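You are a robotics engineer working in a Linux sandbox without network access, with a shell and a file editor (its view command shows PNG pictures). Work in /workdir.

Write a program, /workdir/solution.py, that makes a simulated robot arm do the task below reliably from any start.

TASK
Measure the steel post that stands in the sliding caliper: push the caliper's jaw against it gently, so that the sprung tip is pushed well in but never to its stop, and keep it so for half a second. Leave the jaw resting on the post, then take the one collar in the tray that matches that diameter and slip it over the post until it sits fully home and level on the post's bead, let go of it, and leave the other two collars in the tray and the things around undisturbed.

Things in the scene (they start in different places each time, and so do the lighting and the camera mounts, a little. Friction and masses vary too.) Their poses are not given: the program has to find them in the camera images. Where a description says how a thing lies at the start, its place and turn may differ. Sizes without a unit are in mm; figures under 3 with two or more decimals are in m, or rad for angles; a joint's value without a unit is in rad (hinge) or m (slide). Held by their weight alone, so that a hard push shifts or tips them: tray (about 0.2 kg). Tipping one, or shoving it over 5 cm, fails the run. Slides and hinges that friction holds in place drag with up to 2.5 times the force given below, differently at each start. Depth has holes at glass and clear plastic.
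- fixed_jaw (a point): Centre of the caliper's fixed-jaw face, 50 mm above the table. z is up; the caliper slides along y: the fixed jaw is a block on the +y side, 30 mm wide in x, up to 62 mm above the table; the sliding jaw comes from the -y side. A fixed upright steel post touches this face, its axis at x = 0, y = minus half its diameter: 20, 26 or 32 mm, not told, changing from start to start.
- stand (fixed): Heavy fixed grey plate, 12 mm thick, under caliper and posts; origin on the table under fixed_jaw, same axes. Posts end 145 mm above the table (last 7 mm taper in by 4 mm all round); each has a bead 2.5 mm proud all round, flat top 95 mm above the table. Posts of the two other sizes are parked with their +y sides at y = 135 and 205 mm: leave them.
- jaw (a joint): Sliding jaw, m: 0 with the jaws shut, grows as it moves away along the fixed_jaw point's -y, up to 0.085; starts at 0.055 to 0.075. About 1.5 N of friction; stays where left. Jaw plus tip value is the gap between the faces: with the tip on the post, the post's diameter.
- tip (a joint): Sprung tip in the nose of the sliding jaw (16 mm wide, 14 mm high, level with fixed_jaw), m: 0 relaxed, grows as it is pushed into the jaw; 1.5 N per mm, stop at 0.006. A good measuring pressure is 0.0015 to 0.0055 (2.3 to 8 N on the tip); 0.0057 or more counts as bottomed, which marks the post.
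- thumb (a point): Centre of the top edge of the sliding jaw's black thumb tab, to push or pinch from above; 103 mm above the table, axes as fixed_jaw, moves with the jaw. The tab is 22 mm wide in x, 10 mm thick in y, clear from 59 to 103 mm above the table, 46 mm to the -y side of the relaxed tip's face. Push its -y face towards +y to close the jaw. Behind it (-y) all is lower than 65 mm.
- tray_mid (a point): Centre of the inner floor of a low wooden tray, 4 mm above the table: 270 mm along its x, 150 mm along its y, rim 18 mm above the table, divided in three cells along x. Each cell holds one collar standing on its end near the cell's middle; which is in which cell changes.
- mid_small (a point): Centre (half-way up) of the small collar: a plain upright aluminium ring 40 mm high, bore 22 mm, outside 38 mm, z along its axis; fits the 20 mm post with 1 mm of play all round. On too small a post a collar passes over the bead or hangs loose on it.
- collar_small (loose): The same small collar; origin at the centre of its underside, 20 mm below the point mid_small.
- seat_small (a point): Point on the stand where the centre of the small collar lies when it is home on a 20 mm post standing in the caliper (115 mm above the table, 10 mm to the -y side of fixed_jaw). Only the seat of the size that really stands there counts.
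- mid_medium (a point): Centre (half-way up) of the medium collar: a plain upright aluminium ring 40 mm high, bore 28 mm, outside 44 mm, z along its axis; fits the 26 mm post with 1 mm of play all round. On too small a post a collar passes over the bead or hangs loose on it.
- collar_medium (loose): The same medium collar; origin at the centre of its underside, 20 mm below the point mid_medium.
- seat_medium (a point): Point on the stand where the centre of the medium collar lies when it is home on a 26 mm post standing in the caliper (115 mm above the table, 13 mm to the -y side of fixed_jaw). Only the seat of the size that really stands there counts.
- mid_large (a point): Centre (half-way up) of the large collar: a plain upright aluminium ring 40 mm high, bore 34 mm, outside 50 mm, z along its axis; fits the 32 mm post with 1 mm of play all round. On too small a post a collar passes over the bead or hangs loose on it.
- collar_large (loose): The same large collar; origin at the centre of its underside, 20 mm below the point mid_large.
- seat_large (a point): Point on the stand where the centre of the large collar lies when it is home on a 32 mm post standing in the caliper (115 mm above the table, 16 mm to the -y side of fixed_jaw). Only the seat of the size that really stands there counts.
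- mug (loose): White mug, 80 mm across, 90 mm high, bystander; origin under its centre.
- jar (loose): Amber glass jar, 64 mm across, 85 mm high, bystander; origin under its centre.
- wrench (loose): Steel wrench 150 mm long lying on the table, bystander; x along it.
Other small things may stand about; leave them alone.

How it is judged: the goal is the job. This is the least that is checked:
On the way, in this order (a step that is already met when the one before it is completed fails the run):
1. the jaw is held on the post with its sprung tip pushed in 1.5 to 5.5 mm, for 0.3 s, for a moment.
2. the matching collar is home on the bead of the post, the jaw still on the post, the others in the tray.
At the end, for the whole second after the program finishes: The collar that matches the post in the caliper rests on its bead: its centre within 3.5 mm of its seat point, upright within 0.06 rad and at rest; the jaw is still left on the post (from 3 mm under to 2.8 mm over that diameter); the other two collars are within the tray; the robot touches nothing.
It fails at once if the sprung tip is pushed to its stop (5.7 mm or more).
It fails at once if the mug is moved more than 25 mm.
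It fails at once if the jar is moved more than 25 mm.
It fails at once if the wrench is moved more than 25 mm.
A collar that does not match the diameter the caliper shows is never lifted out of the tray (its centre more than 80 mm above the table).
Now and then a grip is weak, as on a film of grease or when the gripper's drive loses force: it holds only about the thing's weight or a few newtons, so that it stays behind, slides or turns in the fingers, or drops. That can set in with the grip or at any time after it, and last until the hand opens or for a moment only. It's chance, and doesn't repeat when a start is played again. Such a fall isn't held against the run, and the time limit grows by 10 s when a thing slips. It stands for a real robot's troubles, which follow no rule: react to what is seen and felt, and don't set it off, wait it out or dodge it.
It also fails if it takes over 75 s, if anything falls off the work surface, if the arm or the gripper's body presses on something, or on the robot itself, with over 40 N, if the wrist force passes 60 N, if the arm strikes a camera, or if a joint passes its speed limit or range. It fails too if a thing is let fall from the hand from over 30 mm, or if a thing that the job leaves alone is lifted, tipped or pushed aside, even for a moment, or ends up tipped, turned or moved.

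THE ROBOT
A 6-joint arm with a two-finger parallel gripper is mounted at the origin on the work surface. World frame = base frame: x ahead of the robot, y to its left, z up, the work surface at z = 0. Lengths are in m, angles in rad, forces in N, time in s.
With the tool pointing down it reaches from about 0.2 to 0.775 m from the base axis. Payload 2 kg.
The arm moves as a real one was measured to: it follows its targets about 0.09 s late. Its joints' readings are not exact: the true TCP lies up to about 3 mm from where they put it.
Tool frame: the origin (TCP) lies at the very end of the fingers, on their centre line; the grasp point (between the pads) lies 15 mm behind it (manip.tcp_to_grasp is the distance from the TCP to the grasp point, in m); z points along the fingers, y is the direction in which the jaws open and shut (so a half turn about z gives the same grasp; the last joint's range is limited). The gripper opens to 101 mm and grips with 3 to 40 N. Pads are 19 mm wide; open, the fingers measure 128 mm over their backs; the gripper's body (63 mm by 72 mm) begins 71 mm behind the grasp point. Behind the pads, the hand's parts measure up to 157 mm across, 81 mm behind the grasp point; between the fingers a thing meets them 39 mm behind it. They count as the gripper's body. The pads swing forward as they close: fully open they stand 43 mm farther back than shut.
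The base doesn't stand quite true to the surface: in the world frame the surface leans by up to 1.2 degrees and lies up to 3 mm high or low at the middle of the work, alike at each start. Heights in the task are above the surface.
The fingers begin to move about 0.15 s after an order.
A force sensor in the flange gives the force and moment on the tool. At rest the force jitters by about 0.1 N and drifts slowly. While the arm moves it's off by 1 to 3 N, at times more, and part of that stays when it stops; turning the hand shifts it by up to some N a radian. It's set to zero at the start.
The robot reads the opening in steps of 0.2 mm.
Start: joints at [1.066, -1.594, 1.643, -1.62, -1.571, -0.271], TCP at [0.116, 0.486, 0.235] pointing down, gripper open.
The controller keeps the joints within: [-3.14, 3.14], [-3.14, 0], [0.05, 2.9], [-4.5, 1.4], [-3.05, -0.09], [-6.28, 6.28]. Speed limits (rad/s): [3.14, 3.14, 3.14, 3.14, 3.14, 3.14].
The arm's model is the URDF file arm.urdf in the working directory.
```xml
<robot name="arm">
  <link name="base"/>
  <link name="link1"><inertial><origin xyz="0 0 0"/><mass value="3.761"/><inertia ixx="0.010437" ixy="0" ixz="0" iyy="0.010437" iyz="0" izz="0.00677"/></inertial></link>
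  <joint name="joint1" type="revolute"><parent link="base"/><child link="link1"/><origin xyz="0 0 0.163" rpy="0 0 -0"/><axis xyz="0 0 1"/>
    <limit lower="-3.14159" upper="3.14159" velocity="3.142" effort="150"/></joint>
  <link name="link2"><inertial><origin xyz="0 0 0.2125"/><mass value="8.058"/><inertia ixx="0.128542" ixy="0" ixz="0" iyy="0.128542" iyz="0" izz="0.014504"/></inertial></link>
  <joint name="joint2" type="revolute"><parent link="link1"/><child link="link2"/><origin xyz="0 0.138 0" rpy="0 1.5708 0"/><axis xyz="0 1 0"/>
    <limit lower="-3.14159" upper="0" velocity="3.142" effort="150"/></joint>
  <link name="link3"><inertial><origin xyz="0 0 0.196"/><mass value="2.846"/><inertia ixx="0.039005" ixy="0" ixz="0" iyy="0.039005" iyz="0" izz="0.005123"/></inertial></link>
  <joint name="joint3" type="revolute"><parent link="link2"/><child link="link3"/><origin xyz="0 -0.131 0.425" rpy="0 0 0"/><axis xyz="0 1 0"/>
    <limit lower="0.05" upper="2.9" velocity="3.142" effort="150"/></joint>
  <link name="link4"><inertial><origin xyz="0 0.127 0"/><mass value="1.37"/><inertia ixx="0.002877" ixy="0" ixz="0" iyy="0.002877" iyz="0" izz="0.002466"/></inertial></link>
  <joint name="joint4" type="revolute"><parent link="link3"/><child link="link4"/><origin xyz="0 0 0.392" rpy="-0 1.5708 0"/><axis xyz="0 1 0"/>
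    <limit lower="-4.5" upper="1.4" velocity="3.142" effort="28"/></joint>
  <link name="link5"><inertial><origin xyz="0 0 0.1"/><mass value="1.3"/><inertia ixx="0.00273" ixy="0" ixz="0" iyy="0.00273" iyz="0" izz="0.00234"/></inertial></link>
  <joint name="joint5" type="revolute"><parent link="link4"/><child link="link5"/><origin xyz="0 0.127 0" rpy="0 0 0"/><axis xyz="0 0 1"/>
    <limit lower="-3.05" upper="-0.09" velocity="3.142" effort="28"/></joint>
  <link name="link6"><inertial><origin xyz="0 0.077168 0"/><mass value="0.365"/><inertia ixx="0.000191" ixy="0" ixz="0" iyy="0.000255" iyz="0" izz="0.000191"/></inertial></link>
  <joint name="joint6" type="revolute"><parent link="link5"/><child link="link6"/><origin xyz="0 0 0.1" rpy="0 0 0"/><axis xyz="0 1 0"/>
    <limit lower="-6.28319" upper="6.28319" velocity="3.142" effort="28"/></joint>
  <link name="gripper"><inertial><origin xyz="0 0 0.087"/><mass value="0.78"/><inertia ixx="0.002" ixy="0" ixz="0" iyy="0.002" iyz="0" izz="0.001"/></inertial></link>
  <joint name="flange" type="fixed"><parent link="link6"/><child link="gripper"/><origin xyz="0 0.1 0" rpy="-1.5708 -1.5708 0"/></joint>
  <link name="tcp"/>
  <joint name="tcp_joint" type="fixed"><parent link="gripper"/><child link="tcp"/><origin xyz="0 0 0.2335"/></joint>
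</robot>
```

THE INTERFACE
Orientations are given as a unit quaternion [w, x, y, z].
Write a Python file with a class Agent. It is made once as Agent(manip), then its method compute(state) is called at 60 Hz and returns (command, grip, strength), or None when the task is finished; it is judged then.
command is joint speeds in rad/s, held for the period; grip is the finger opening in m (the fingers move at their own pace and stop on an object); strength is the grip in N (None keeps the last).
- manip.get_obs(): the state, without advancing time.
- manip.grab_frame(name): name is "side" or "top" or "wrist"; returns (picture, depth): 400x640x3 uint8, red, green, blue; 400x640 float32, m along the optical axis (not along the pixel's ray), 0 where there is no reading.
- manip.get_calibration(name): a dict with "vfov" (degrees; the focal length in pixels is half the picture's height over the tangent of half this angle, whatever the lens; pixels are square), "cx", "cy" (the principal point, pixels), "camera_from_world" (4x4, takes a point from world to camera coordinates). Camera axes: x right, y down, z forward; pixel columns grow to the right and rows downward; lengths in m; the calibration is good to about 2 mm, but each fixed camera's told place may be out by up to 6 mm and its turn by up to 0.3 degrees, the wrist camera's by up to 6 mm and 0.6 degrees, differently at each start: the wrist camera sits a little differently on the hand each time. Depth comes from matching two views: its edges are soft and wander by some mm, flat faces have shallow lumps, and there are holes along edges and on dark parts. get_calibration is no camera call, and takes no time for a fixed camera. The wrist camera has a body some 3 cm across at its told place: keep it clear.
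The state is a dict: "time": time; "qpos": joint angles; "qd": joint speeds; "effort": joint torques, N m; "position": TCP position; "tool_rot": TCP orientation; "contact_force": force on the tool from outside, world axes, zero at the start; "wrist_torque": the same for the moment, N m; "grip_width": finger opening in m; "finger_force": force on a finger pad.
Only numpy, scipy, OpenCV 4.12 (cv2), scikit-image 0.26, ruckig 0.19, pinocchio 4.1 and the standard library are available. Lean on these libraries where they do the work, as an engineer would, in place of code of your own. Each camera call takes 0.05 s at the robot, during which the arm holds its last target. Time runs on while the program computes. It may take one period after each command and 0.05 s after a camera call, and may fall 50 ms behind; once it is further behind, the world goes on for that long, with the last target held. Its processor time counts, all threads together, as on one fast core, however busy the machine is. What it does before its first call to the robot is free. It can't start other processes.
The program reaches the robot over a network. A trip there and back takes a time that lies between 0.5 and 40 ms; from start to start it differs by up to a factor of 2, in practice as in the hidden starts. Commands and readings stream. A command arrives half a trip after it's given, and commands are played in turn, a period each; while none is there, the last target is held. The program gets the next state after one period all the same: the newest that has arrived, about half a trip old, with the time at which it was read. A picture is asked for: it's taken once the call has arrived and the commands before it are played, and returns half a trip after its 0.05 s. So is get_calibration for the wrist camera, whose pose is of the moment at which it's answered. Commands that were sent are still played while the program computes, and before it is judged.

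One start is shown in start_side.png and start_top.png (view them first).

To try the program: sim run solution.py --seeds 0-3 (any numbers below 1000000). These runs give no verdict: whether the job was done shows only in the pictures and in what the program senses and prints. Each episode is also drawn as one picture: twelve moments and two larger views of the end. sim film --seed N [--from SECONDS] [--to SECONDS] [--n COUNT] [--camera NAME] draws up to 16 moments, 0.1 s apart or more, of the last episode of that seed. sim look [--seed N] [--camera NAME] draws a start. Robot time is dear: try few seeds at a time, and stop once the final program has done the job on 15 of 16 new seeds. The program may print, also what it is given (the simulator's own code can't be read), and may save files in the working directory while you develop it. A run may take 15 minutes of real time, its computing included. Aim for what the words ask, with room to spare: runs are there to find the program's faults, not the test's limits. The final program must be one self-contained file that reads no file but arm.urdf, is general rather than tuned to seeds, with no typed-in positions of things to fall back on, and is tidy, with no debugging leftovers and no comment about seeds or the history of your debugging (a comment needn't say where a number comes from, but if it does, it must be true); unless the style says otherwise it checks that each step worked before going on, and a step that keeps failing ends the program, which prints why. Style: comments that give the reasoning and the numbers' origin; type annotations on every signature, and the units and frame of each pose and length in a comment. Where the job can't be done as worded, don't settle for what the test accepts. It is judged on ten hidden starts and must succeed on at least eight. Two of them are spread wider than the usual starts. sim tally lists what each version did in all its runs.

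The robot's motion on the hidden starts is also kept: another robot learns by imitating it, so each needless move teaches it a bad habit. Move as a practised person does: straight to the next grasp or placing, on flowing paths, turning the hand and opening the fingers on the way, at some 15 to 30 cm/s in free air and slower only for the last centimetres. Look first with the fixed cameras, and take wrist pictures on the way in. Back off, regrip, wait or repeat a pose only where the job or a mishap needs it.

View /workdir/start_side.png

View /workdir/start_top.png

```bash
cd /workdir; ls -la; sim --help; sim run --help; sim look --help; sim film --help; nproc; python3 -V
```

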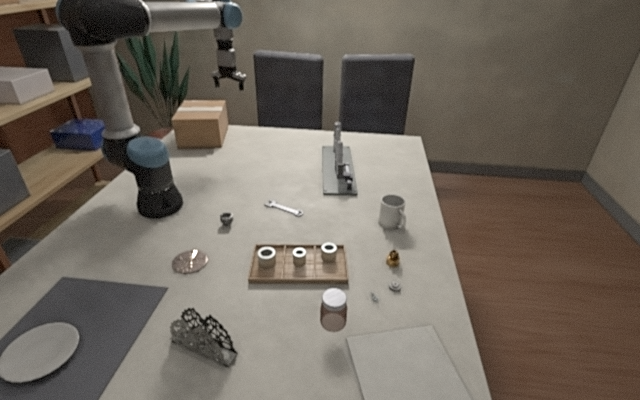

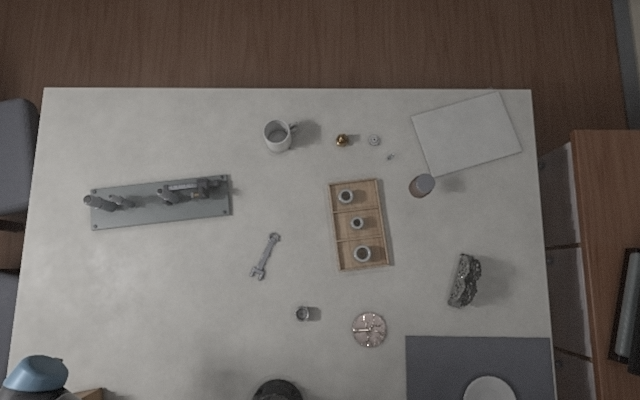

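```text
total 672
drwxr-xr-x  3 agent agent   4096 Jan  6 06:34 .
drwxr-xr-x 23 root  root    4096 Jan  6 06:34 ..
-rw-r--r--  1 agent agent   2854 Jan  1  1970 arm.urdf
drwxr-xr-x  2 agent agent   4096 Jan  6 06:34 pics
-rw-r--r--  1 agent agent 366215 Jan  1  1970 start_side.png
-rw-r--r--  1 agent agent 300859 Jan  1  1970 start_top.png
usage: sim [-h] {run,look,film,tally} ...

positional arguments:
  {run,look,film,tally}

options:
  -h, --help            show this help message and exit
usage: sim run [-h] [--seeds SEEDS] [--film] program

positional arguments:
  program

options:
  -h, --help     show this help message and exit
  --seeds SEEDS
  --film
usage: sim look [-h] [--seed SEED] [--camera CAMERA]

options:
  -h, --help       show this help message and exit
  --seed SEED
  --camera CAMERA
usage: sim film [-h] [--seed SEED] [--from START] [--to STOP] [--n N]
                [--camera CAMERA]

options:
  -h, --help       show this help message and exit
  --seed SEED
  --from START
  --to STOP
  --n N
  --camera CAMERA
4
Python 3.13.15
```

```bash
cd /workdir; ls pics; sim look --seed 1; sim look --seed 2 --camera top; sim look --seed 2 --camera wrist; ls pics; python3 -c "import numpy,scipy,cv2,skimage,ruckig,pinocchio;print('ok')"; python3 -c "import matplotlib"; sim tally
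```

```text
picture: /workdir/pics/look_1.png
picture: /workdir/pics/look_2.png
picture: /workdir/pics/look_3.png
look_1.png
look_2.png
look_3.png
ok
no runs yet
Traceback (most recent call last):
  File "<string>", line 1, in <module>
    import matplotlib
ModuleNotFoundError: No module named 'matplotlib'
```

View /workdir/pics/look_1.png

View /workdir/pics/look_2.png

View /workdir/pics/look_3.png

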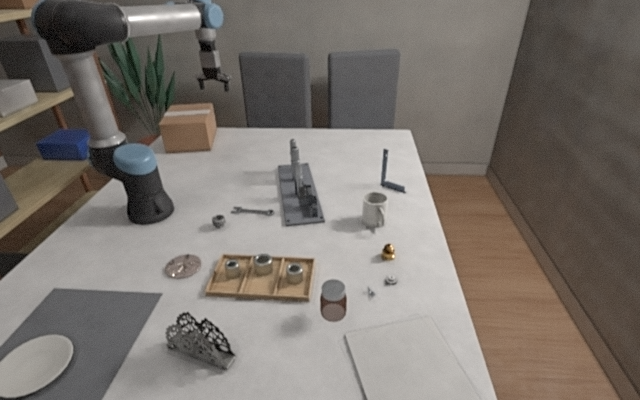

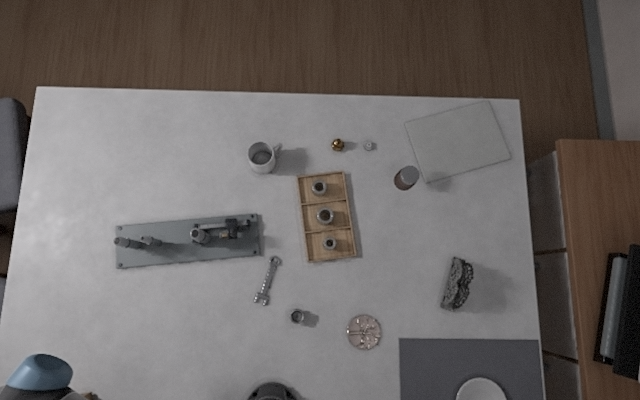

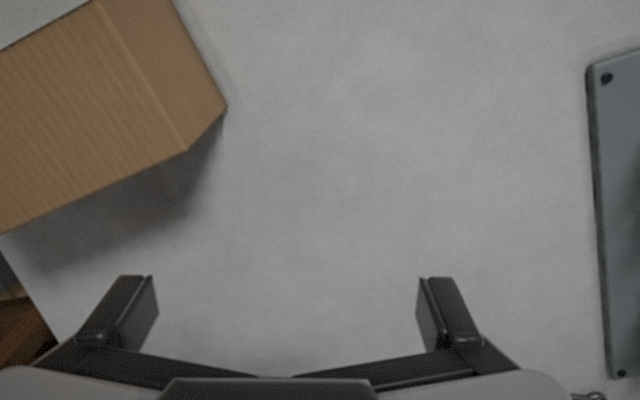

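```bash
cd /workdir; mkdir -p dev data; cat > dev/probe0.py <<'E'
import numpy as np, pickle, os, glob, time
class Agent:
    def __init__(s, manip):
        s.m=manip
    def compute(s, st):
        d={'state':st,'t2g':s.m.tcp_to_grasp}
        for n in ('top','side','wrist'):
            d[n]=(*s.m.grab_frame(n), s.m.get_calibration(n))
        k=len(glob.glob('/workdir/data/s_*.pkl'))
        pickle.dump(d,open(f'/workdir/data/s_{k}.pkl','wb'))
        print(k, st, [d[n][2] for n in ('top','side','wrist')] if k==0 else '', [a for a in dir(s.m) if a[0]!='_'])
        return None
E
sim run dev/probe0.py --seeds 0; sim run dev/probe0.py --seeds 1-7 | cut -c1-200; ls data pics
```

```text
seed 0: ran (1.5 s)
  peaks (forces smoothed over 0.04 s; joint_speed as a share of its limit): {'wrist_N': 0.02, 'joint_speed': 0.0}
  printed:
    0 {'time': 0.0, 'qpos': array([ 1.065696, -1.5939  ,  1.6434  , -1.6203  , -1.5708  , -0.271308]), 'qd': array([ 0.00040387, -0.00024776, -0.00058524, -0.0001707 , -0.00078525,
           -0.00014419]), 'effort': array([ 1.52440659e-01, -2.14008951e+01, -2.25092736e+01, -2.44675696e+00,
           -1.59449971e-03,  1.74002786e-02]), 'position': array([0.11582793, 0.48639206, 0.23499387]), 'tool_rot': array([9.83165962e-07, 7.84751023e-01, 6.19811126e-01, 2.40408040e-06]), 'contact_force': array([0., 0., 0.]), 'wrist_torque': array([-4.83649169e-05, -6.80509832e-04,  4.11647475e-04]), 'finger_force': 0.0, 'grip_width': 0.100796} [{'vfov': 53.01440076486807, 'cx': 310.90464795209255, 'cy': 204.1185568771408, 'camera_from_world': array([[-0.00731753, -0.99994012,  0.0081375 , -0.09900832],
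           [-0.98111824,  0.00560649, -0.19332763,  0.59150894],
           [ 0.19327043, -0.00939854, -0.98110051,  1.11944192],
           [ 0.        ,  0.        ,  0.        ,  1.        ]])}, {'vfov': 55.4617804688544, 'cx': 316.40334619121694, 'cy': 208.11066114995336, 'camera_from_world': array([[ 0.99477658,  0.1012614 ,  0.01287191, -0.57355437],
           [ 0.06555241, -0.53707464, -0.84098378, -0.01365065],
           [-0.07824602,  0.83743475, -0.5409072 ,  1.3183421 ],
           [ 0.        ,  0.        ,  0.        ,  1.        ]])}, {'vfov': 51.51645006093284, 'cx': 317.25936299494936, 'cy': 198.1305950322652, 'camera_from_world': array([[ 9.72745993e-01, -2.31873048e-01, -3.49304885e-04,
            -1.27779254e-02],
           [-2.09745893e-01, -8.80559135e-01,  4.24996788e-01,
             3.65361494e-01],
           [-9.88528840e-02, -4.13340657e-01, -9.05194790e-01,
             6.22860739e-01],
           [ 0.00000000e+00,  0.00000000e+00,  0.00000000e+00,
             1.00000000e+00]])}] ['Unreachable', 'get_calibration', 'get_obs', 'grab_frame', 'tcp_to_grasp']
1 run
seed 1: ran (1.49 s)
  peaks (forces smoothed over 0.04 s; joint_speed as a share of its limit): {'wrist_N': 0.02, 'joint_speed': 0.0}
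  printed:
    1 {'time': 0.0, 'qpos': array([ 1.065696, -1.5939  ,  1.6434  , -1.6203  , -1.5708  , -0.271296]), 'qd': array([-7.02632192e-05,  8.64651168e-05, -4.84111724e-04,  8.61174302e-05,
            5.34107098e-04,  4.54049092e-04]), 'effort': array([  0.16188785, -21.45802223, -22.48771186,  -2.44028725,
             0.04654627,   0.04054331]), 'position': array([0.11582793, 0.48639206, 0.23499387]), 'tool_rot': array([9.83151537e-07, 7.84754742e-01, 6.19806417e-01, 2.40408630e-06]), 'contact_force': 
seed 2: ran (1.49 s)
  peaks (forces smoothed over 0.04 s; joint_speed as a share of its limit): {'wrist_N': 0.02, 'joint_speed': 0.0}
  printed:
    2 {'time': 0.0, 'qpos': array([ 1.065708, -1.5939  ,  1.6434  , -1.6203  , -1.5708  , -0.271296]), 'qd': array([-0.00015576, -0.00034161,  0.00053738,  0.00036203,  0.00020189,
           -0.00064834]), 'effort': array([ 1.52597162e-01, -2.14964237e+01, -2.25109761e+01, -2.44762544e+00,
            2.35850356e-03, -3.14068987e-02]), 'position': array([0.1158221 , 0.48639345, 0.23499387]), 'tool_rot': array([9.83137113e-07, 7.84751023e-01, 6.19811126e-01, 2.40409220e-06]), 'contact_fo
seed 3: ran (1.5 s)
  peaks (forces smoothed over 0.04 s; joint_speed as a share of its limit): {'wrist_N': 0.02, 'joint_speed': 0.0}
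  printed:
    3 {'time': 0.0, 'qpos': array([ 1.065696, -1.5939  ,  1.6434  , -1.6203  , -1.5708  , -0.271296]), 'qd': array([-0.00026868,  0.00030817,  0.00017641,  0.00049851, -0.000349  ,
           -0.00048733]), 'effort': array([ 1.16134857e-01, -2.15609420e+01, -2.25207907e+01, -2.39874999e+00,
            2.29162759e-02, -6.27312636e-03]), 'position': array([0.11582793, 0.48639206, 0.23499387]), 'tool_rot': array([9.83151537e-07, 7.84754742e-01, 6.19806417e-01, 2.40408630e-06]), 'contact_fo
seed 4: ran (1.51 s)
  peaks (forces smoothed over 0.04 s; joint_speed as a share of its limit): {'wrist_N': 0.02, 'joint_speed': 0.0}
  printed:
    4 {'time': 0.0, 'qpos': array([ 1.065696, -1.5939  ,  1.6434  , -1.6203  , -1.5708  , -0.271296]), 'qd': array([-1.39233032e-05,  1.27959036e-04, -9.36451677e-05, -1.91391170e-04,
           -5.30010059e-04,  1.88986474e-05]), 'effort': array([  0.14499962, -21.5302253 , -22.52098582,  -2.43034928,
            -0.03660206,  -0.02386533]), 'position': array([0.11582793, 0.48639206, 0.23499387]), 'tool_rot': array([9.83151537e-07, 7.84754742e-01, 6.19806417e-01, 2.40408630e-06]), 'contact_force': 
seed 5: ran (1.5 s)
  peaks (forces smoothed over 0.04 s; joint_speed as a share of its limit): {'wrist_N': 0.02, 'joint_speed': 0.0}
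  printed:
    6 {'time': 0.0, 'qpos': array([ 1.065696, -1.5939  ,  1.6434  , -1.6203  , -1.5708  , -0.271308]), 'qd': array([ 2.47317399e-04,  6.89201632e-04, -2.32890435e-04, -4.97296618e-04,
           -2.24565121e-06, -1.54974311e-04]), 'effort': array([ 1.49308804e-01, -2.16100705e+01, -2.25646210e+01, -2.41026988e+00,
           -4.82946375e-02,  2.02564594e-02]), 'position': array([0.11582793, 0.48639206, 0.23499387]), 'tool_rot': array([9.83165962e-07, 7.84751023e-01, 6.19811126e-01, 2.40408040e-06]), 'contact_fo
seed 6: ran (1.49 s)
  peaks (forces smoothed over 0.04 s; joint_speed as a share of its limit): {'wrist_N': 0.02, 'joint_speed': 0.0}
  printed:
    5 {'time': 0.0, 'qpos': array([ 1.065696, -1.5939  ,  1.6434  , -1.6203  , -1.5708  , -0.271296]), 'qd': array([-3.09638429e-04,  5.56732643e-04,  1.51884010e-04, -2.45527192e-04,
           -4.33210962e-04,  7.00494776e-05]), 'effort': array([ 1.31452851e-01, -2.15348234e+01, -2.25138585e+01, -2.38952356e+00,
            4.40516445e-02,  1.94547657e-02]), 'position': array([0.11582793, 0.48639206, 0.23499387]), 'tool_rot': array([9.83151537e-07, 7.84754742e-01, 6.19806417e-01, 2.40408630e-06]), 'contact_fo
seed 7: ran (1.49 s)
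  peaks (forces smoothed over 0.04 s; joint_speed as a share of its limit): {'wrist_N': 0.02, 'joint_speed': 0.0}
  printed:
    7 {'time': 0.0, 'qpos': array([ 1.065696, -1.5939  ,  1.6434  , -1.6203  , -1.5708  , -0.271308]), 'qd': array([-2.12394753e-04, -8.49842297e-06,  1.37599923e-04,  1.76399444e-04,
            3.54961255e-04, -5.40515404e-04]), 'effort': array([  0.14386841, -21.48570584, -22.5491692 ,  -2.34797685,
            -0.0310226 ,  -0.06061079]), 'position': array([0.11582793, 0.48639206, 0.23499387]), 'tool_rot': array([9.83165962e-07, 7.84751023e-01, 6.19811126e-01, 2.40408040e-06]), 'contact_force': 
7 run
data:
s_0.pkl
s_1.pkl
s_2.pkl
s_3.pkl
s_4.pkl
s_5.pkl
s_6.pkl
s_7.pkl

pics:
look_1.png
look_2.png
look_3.png
```

```bash
cd /workdir; cat > dev/util.py <<'E'
import numpy as np, pickle, cv2
def load(k): return pickle.load(open(f'/workdir/data/s_{k}.pkl','rb'))
def cloud(fr):
    rgb,d,c=fr[:3]
    f=200/np.tan(np.radians(c['vfov'])/2)
    v,u=np.mgrid[:400,:640]
    P=np.stack([(u-c['cx'])/f*d,(v-c['cy'])/f*d,d],-1)
    T=np.linalg.inv(c['camera_from_world'])
    return P@T[:3,:3].T+T[:3,3], d>0
def hmap(P,ok,lo=-0.01,hi=0.16):
    im=cv2.applyColorMap(np.clip((P[...,2]-lo)/(hi-lo)*255,0,255).astype(np.uint8),cv2.COLORMAP_TURBO)
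    im[~ok]=0
    return im
E
cat > dev/v1.py <<'E'
from util import *
rows=[]
for k in range(8):
    d=load(k);P,ok=cloud(d['top'])
    rows.append(np.hstack([d['top'][0][80:330,40:480,::-1],hmap(P,ok)[80:330,40:480]]))
    T=np.linalg.inv(d['wrist'][2]['camera_from_world'])
    from scipy.spatial.transform import Rotation as R
    r=R.from_quat(d['state']['tool_rot'],scalar_first=True).as_matrix()
    print(k,d['t2g'],np.linalg.inv(d['top'][2]['camera_from_world'])[:3,3],np.linalg.inv(d['side'][2]['camera_from_world'])[:3,3], r.T@(T[:3,3]-d['state']['position']), d['wrist'][2]['vfov'])
print(r, r.T@T[:3,:3])
cv2.imwrite('/workdir/pics/a.png',np.hstack([np.vstack(rows[:4]),np.vstack(rows[4:])]))
d=load(0);P,ok=cloud(d['top']);P2,ok2=cloud(d['side'])
a=np.hstack([d['top'][0][150:280,70:410,::-1]]);b=hmap(P,ok)[150:280,70:410]
cv2.imwrite('/workdir/pics/b.png',cv2.resize(np.vstack([a,b]),None,fx=4,fy=4,interpolation=cv2.INTER_NEAREST))
a=np.hstack([d['side'][0][110:300,230:420,::-1],hmap(P2,ok2)[110:300,230:420]])
cv2.imwrite('/workdir/pics/c.png',cv2.resize(a,None,fx=4,fy=4,interpolation=cv2.INTER_NEAREST))
E
cd dev; python3 v1.py
```

View /workdir/pics/a.png

View /workdir/pics/b.png

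View /workdir/pics/c.png

```text
0 0.015 [ 0.36326069 -0.09179756  1.21344574] [ 0.67460831 -1.05327799  0.7090035 ] [ 0.09544154  0.01305155 -0.1735342 ] 51.51645006093284
1 0.015 [ 0.34564463 -0.08108925  1.23434417] [ 0.67409963 -1.03885608  0.72332634] [ 0.0954418   0.01304779 -0.17353341] 51.51645006093284
2 0.015 [ 0.35704631 -0.06409974  1.23960361] [ 0.67025908 -1.03478418  0.74503725] [ 0.09544108  0.01307012 -0.1735414 ] 51.51645006093284
3 0.015 [ 0.37007079 -0.08089153  1.24069096] [ 0.65415178 -1.02941999  0.70943737] [ 0.09544144  0.01305522 -0.17353258] 51.51645006093284
4 0.015 [ 0.34668269 -0.09416993  1.23782325] [ 0.68965588 -1.06590426  0.73812629] [ 0.09544214  0.01304106 -0.17353229] 51.51645006093284
5 0.015 [ 0.38279804 -0.09528528  1.22810131] [ 0.67469077 -1.0526301   0.7222617 ] [ 0.09544172  0.01304916 -0.17353179] 51.51645006093284
6 0.015 [ 0.35564487 -0.06930407  1.22538177] [ 0.65709637 -1.04213206  0.72870362] [ 0.09544097  0.01306665 -0.17354125] 51.51645006093284
7 0.015 [ 0.34252464 -0.09061962  1.21840518] [ 0.65606044 -1.05740536  0.72936931] [ 0.09544203  0.0130393  -0.17352502] 51.51645006093284
[[ 2.31668336e-01  9.72794830e-01  4.99196351e-06]
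 [ 9.72794830e-01 -2.31668336e-01  1.43707057e-06]
 [ 2.55445470e-06  4.52323254e-06 -1.00000000e+00]] [[-2.10430051e-04 -9.05193749e-01 -4.24999096e-01]
 [ 9.99999915e-01 -4.01265227e-05 -4.09666177e-04]
 [ 3.53773527e-04 -4.24999147e-01  9.05193681e-01]]
```

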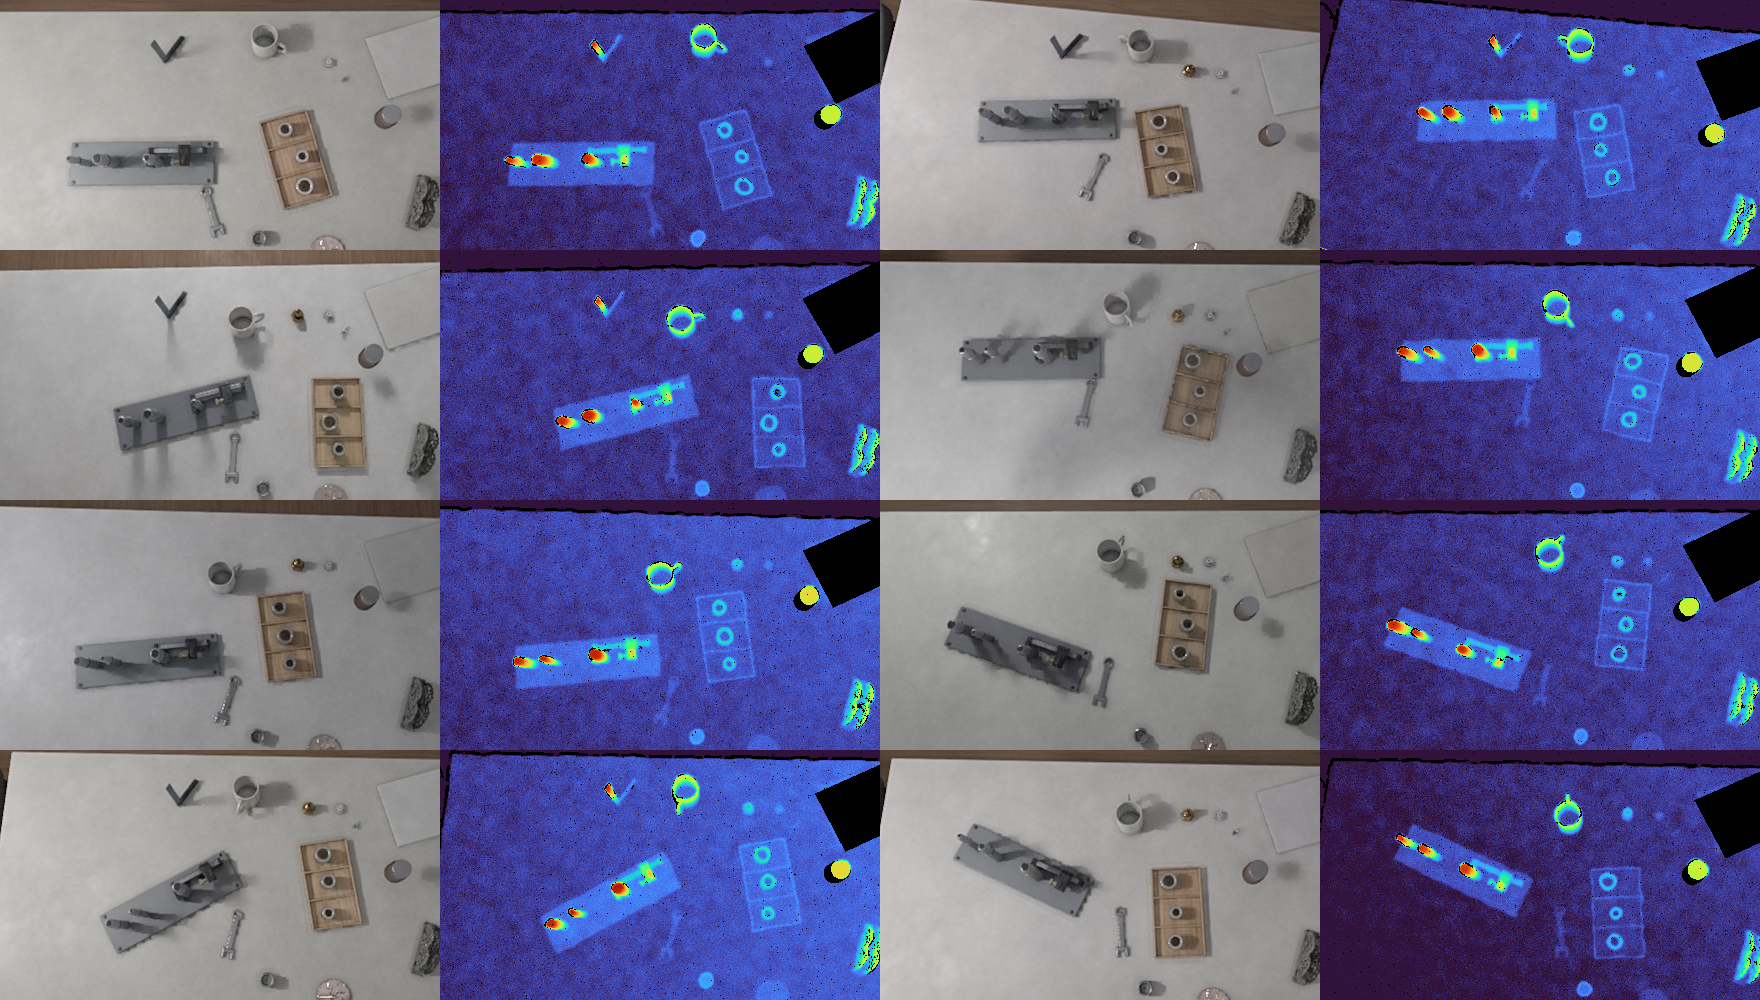

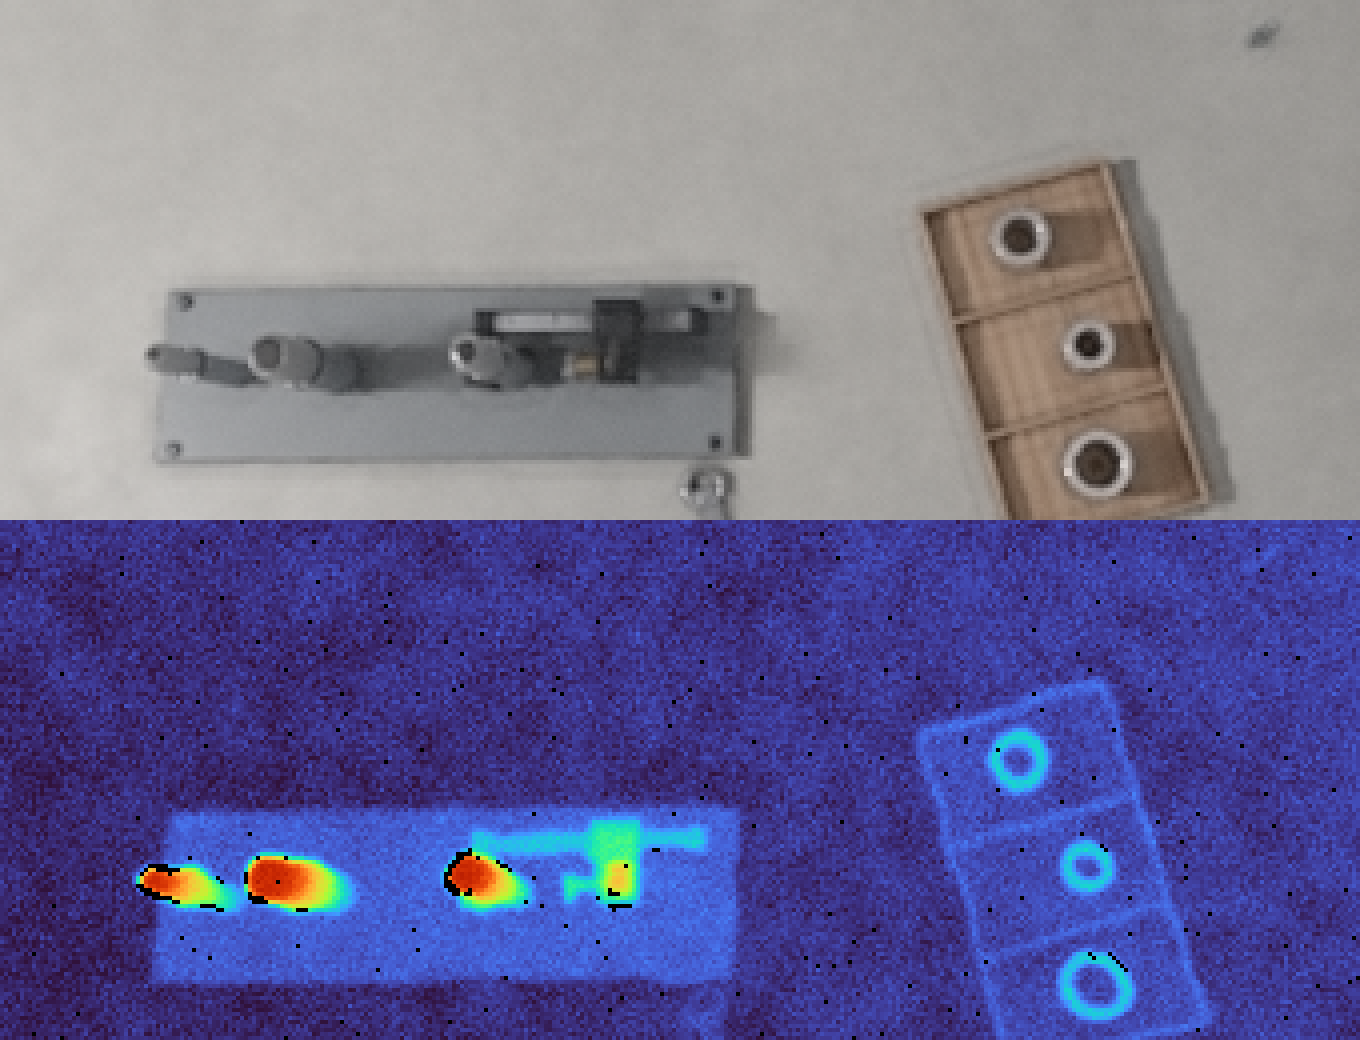

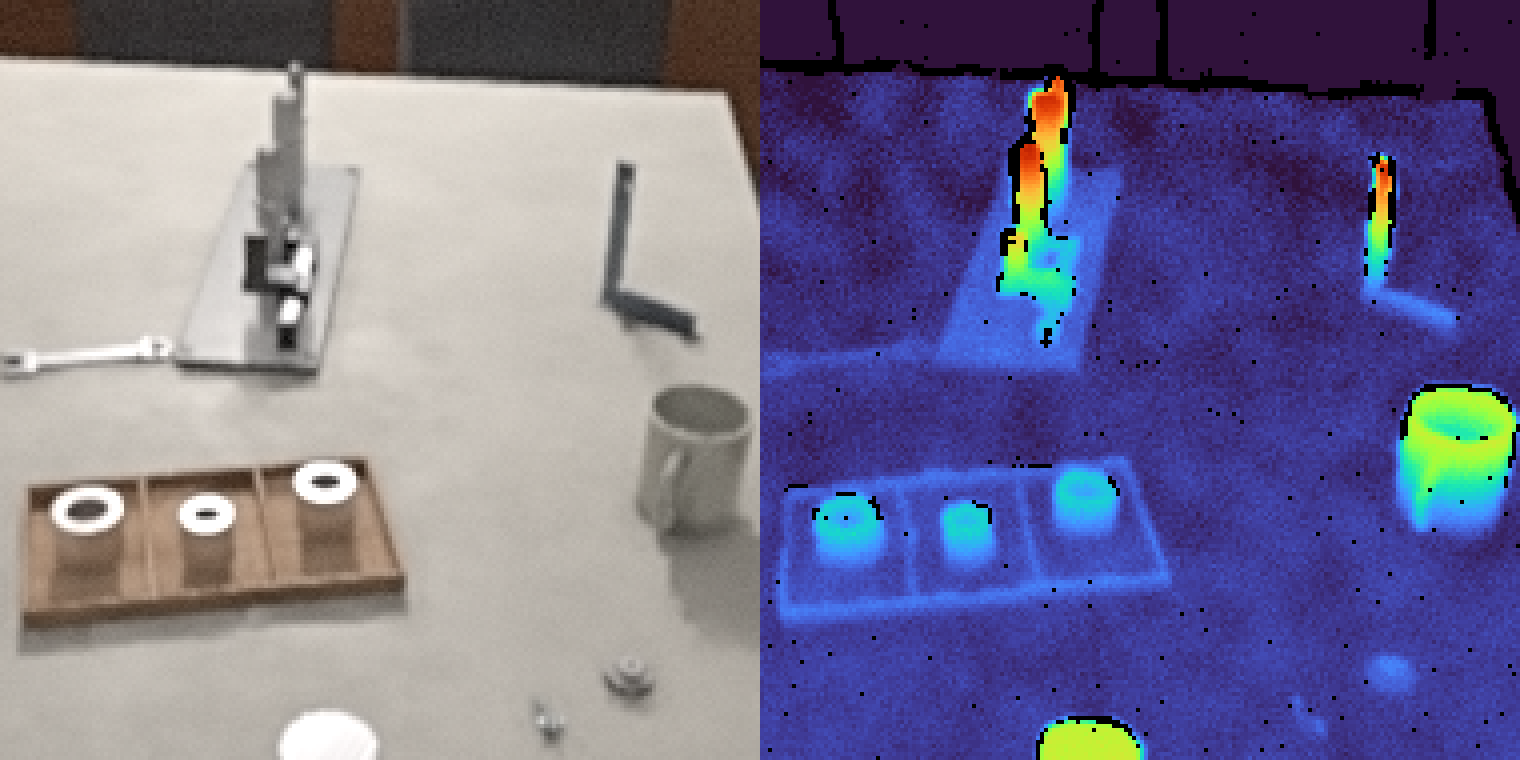

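```bash
cd /workdir; cat > dev/v2.py <<'E'
from util import *
from scipy import ndimage as ni
import itertools,time
def plane(P):
    A=np.c_[P[:,:2],np.ones(len(P))];k=np.abs(P[:,2])<0.03
    for tol in (0.012,0.008,0.006,0.005):
        c=np.linalg.lstsq(A[k],P[k,2],rcond=None)[0];k=np.abs(A@c-P[:,2])<tol
    return c,np.std((A@c-P[:,2])[k])
ims=[]
for k in range(8):
    d=load(k)
    out=[]
    for n in ('side','wrist','top'):
        P,ok=cloud(d[n]);r=np.hypot(P[...,0],P[...,1])
        c,s=plane(P[ok&(r<0.8)&(r>0.15)][::7]);out.append((np.degrees(c[:2]).round(2),round(1e3*(c@[.45,0,1]),1),round(s*1e3,1)))
    print(k,out)
    H=P[...,2]-P[...,0]*c[0]-P[...,1]*c[1]-c[2]
    lab,n=ni.label(ok&(H>0.125)&(r<0.85)&(r>.2))
    ps=[]
    for i in range(1,n+1):
        m=lab==i
        if m.sum()<5:continue
        top=np.percentile(H[m],90)
        if top<0.16: 
            mm=m&(H>top-0.008);ps.append(P[mm].mean(0)[:2]);print('   ',m.sum(),mm.sum(),round(top,4),ps[-1].round(4))
    for a,b,e in itertools.permutations(ps,3):
        if abs(np.linalg.norm(b-a)-.135)<.02 and abs(np.linalg.norm(e-b)-.07)<.02 and np.linalg.norm(e-a)>.18:
            y=(e-a)/np.linalg.norm(e-a);x=np.array([y[1],-y[0]]);print('   ->',(b-a)@y,(e-b)@y,(b-a)@x)
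            u=(P[...,:2]-a)@y;v=(P[...,:2]-a)@x
            m=ok&(abs(u)<.3)&(abs(v)<.1)
            from scipy.interpolate import griddata
            gv,gu=np.mgrid[.1:-.1:-.001,-.3:.3:.001]
            g=griddata((u[m],v[m]),H[m],(gu,gv),'nearest')
            ims.append(hmap(g[...,None].repeat(3,2),g>-1))
cv2.imwrite('/workdir/pics/a.png',np.hstack([np.vstack(ims[:4]),np.vstack(ims[4:])]))
E
cd dev; python3 v2.py
```

View /workdir/pics/a.png

```text
0 [(array([-0.03, -0.35]), np.float64(-1.7), np.float64(2.1)), (array([-0.37, -0.21]), np.float64(-4.9), np.float64(0.9)), (array([ 0.21, -0.35]), np.float64(-2.0), np.float64(2.3))]
    15 8 0.1403 [0.8104 0.2299]
    68 42 0.1462 [0.4844 0.2318]
    113 70 0.1472 [0.4814 0.362 ]
    36 18 0.1458 [0.4805 0.4396]
   -> 0.130233430704966 0.07758803438344321 -0.0005678645783466258
1 [(array([ 0.1 , -0.53]), np.float64(-5.1), np.float64(2.0)), (array([-0.06, -0.33]), np.float64(-1.2), np.float64(0.9)), (array([ 0.16, -0.15]), np.float64(-1.2), np.float64(2.4))]
    14 7 0.1409 [0.7956 0.238 ]
    26 17 0.1442 [0.4978 0.1243]
    100 64 0.1478 [0.4635 0.25  ]
    70 44 0.1441 [0.45   0.3213]
   -> 0.13024285822442144 0.07247349893808339 -0.0036171512440724193
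2 [(array([ 0.53, -0.39]), np.float64(-2.0), np.float64(2.0)), (array([ 0.43, -0.27]), np.float64(-0.6), np.float64(0.9)), (array([ 0.44, -0.41]), np.float64(1.9), np.float64(2.3))]
    103 74 0.1449 [0.4882 0.217 ]
    35 18 0.1461 [0.4734 0.3555]
    61 35 0.1473 [0.466  0.4218]
   -> 0.1393017172927541 0.06666006506099802 0.00021179902404333022
3 [(array([ 0.32, -0.78]), np.float64(-7.5), np.float64(2.0)), (array([-0.17, -0.3 ]), np.float64(-2.0), np.float64(0.9)), (array([ 0.21, -0.6 ]), np.float64(4.6), np.float64(2.3))]
    18 12 0.1384 [0.8034 0.2278]
    92 62 0.1471 [0.5119 0.1802]
    26 13 0.145 [0.4429 0.3007]
    61 40 0.1453 [0.4104 0.3563]
   -> 0.13890511655828924 0.06435293999648424 0.0004385951405944975
4 [(array([ 0.11, -0.33]), np.float64(-1.2), np.float64(2.1)), (array([-0.08, -0.34]), np.float64(-8.3), np.float64(0.9)), (array([ 0.17, -0.44]), np.float64(1.0), np.float64(2.3))]
    16 10 0.1361 [0.7994 0.2293]
    89 52 0.1466 [0.5727 0.3191]
    57 34 0.1457 [0.563  0.3895]
    31 20 0.1435 [0.587 0.193]
   -> 0.1269276034155095 0.07104630023750132 0.0010471841513243242
5 [(array([ 0.44, -0.52]), np.float64(-3.8), np.float64(2.0)), (array([-0.13, -0.31]), np.float64(0.5), np.float64(0.9)), (array([ 0.31, -0.68]), np.float64(0.0), np.float64(2.3))]
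    88 60 0.1468 [0.6443 0.2138]
    32 14 0.146 [0.6428 0.3528]
    64 36 0.1464 [0.6376 0.4201]
   -> 0.13889856446088455 0.06743114774151227 0.0030406314742617846
6 [(array([ 0.33, -0.35]), np.float64(-0.2), np.float64(2.1)), (array([ 0.23, -0.22]), np.float64(-5.0), np.float64(0.9)), (array([ 0.26, -0.42]), np.float64(-1.4), np.float64(2.3))]
    92 61 0.1459 [0.5703 0.4435]
    32 19 0.1443 [0.5497 0.3816]
    61 39 0.1468 [0.5011 0.2538]
   -> 0.13669317343436135 0.0652104244901795 0.0018440265785530493
7 [(array([ 0.24, -0.5 ]), np.float64(-1.1), np.float64(2.0)), (array([ 0.1 , -0.55]), np.float64(1.1), np.float64(0.9)), (array([ 0.44, -0.48]), np.float64(-6.1), np.float64(2.3))]
    31 17 0.145 [0.6612 0.464 ]
    56 30 0.1456 [0.6315 0.3963]
    86 54 0.1464 [0.5762 0.2717]
   -> 0.13633576328310948 0.07393909647531571 0.00018475545097827443
```

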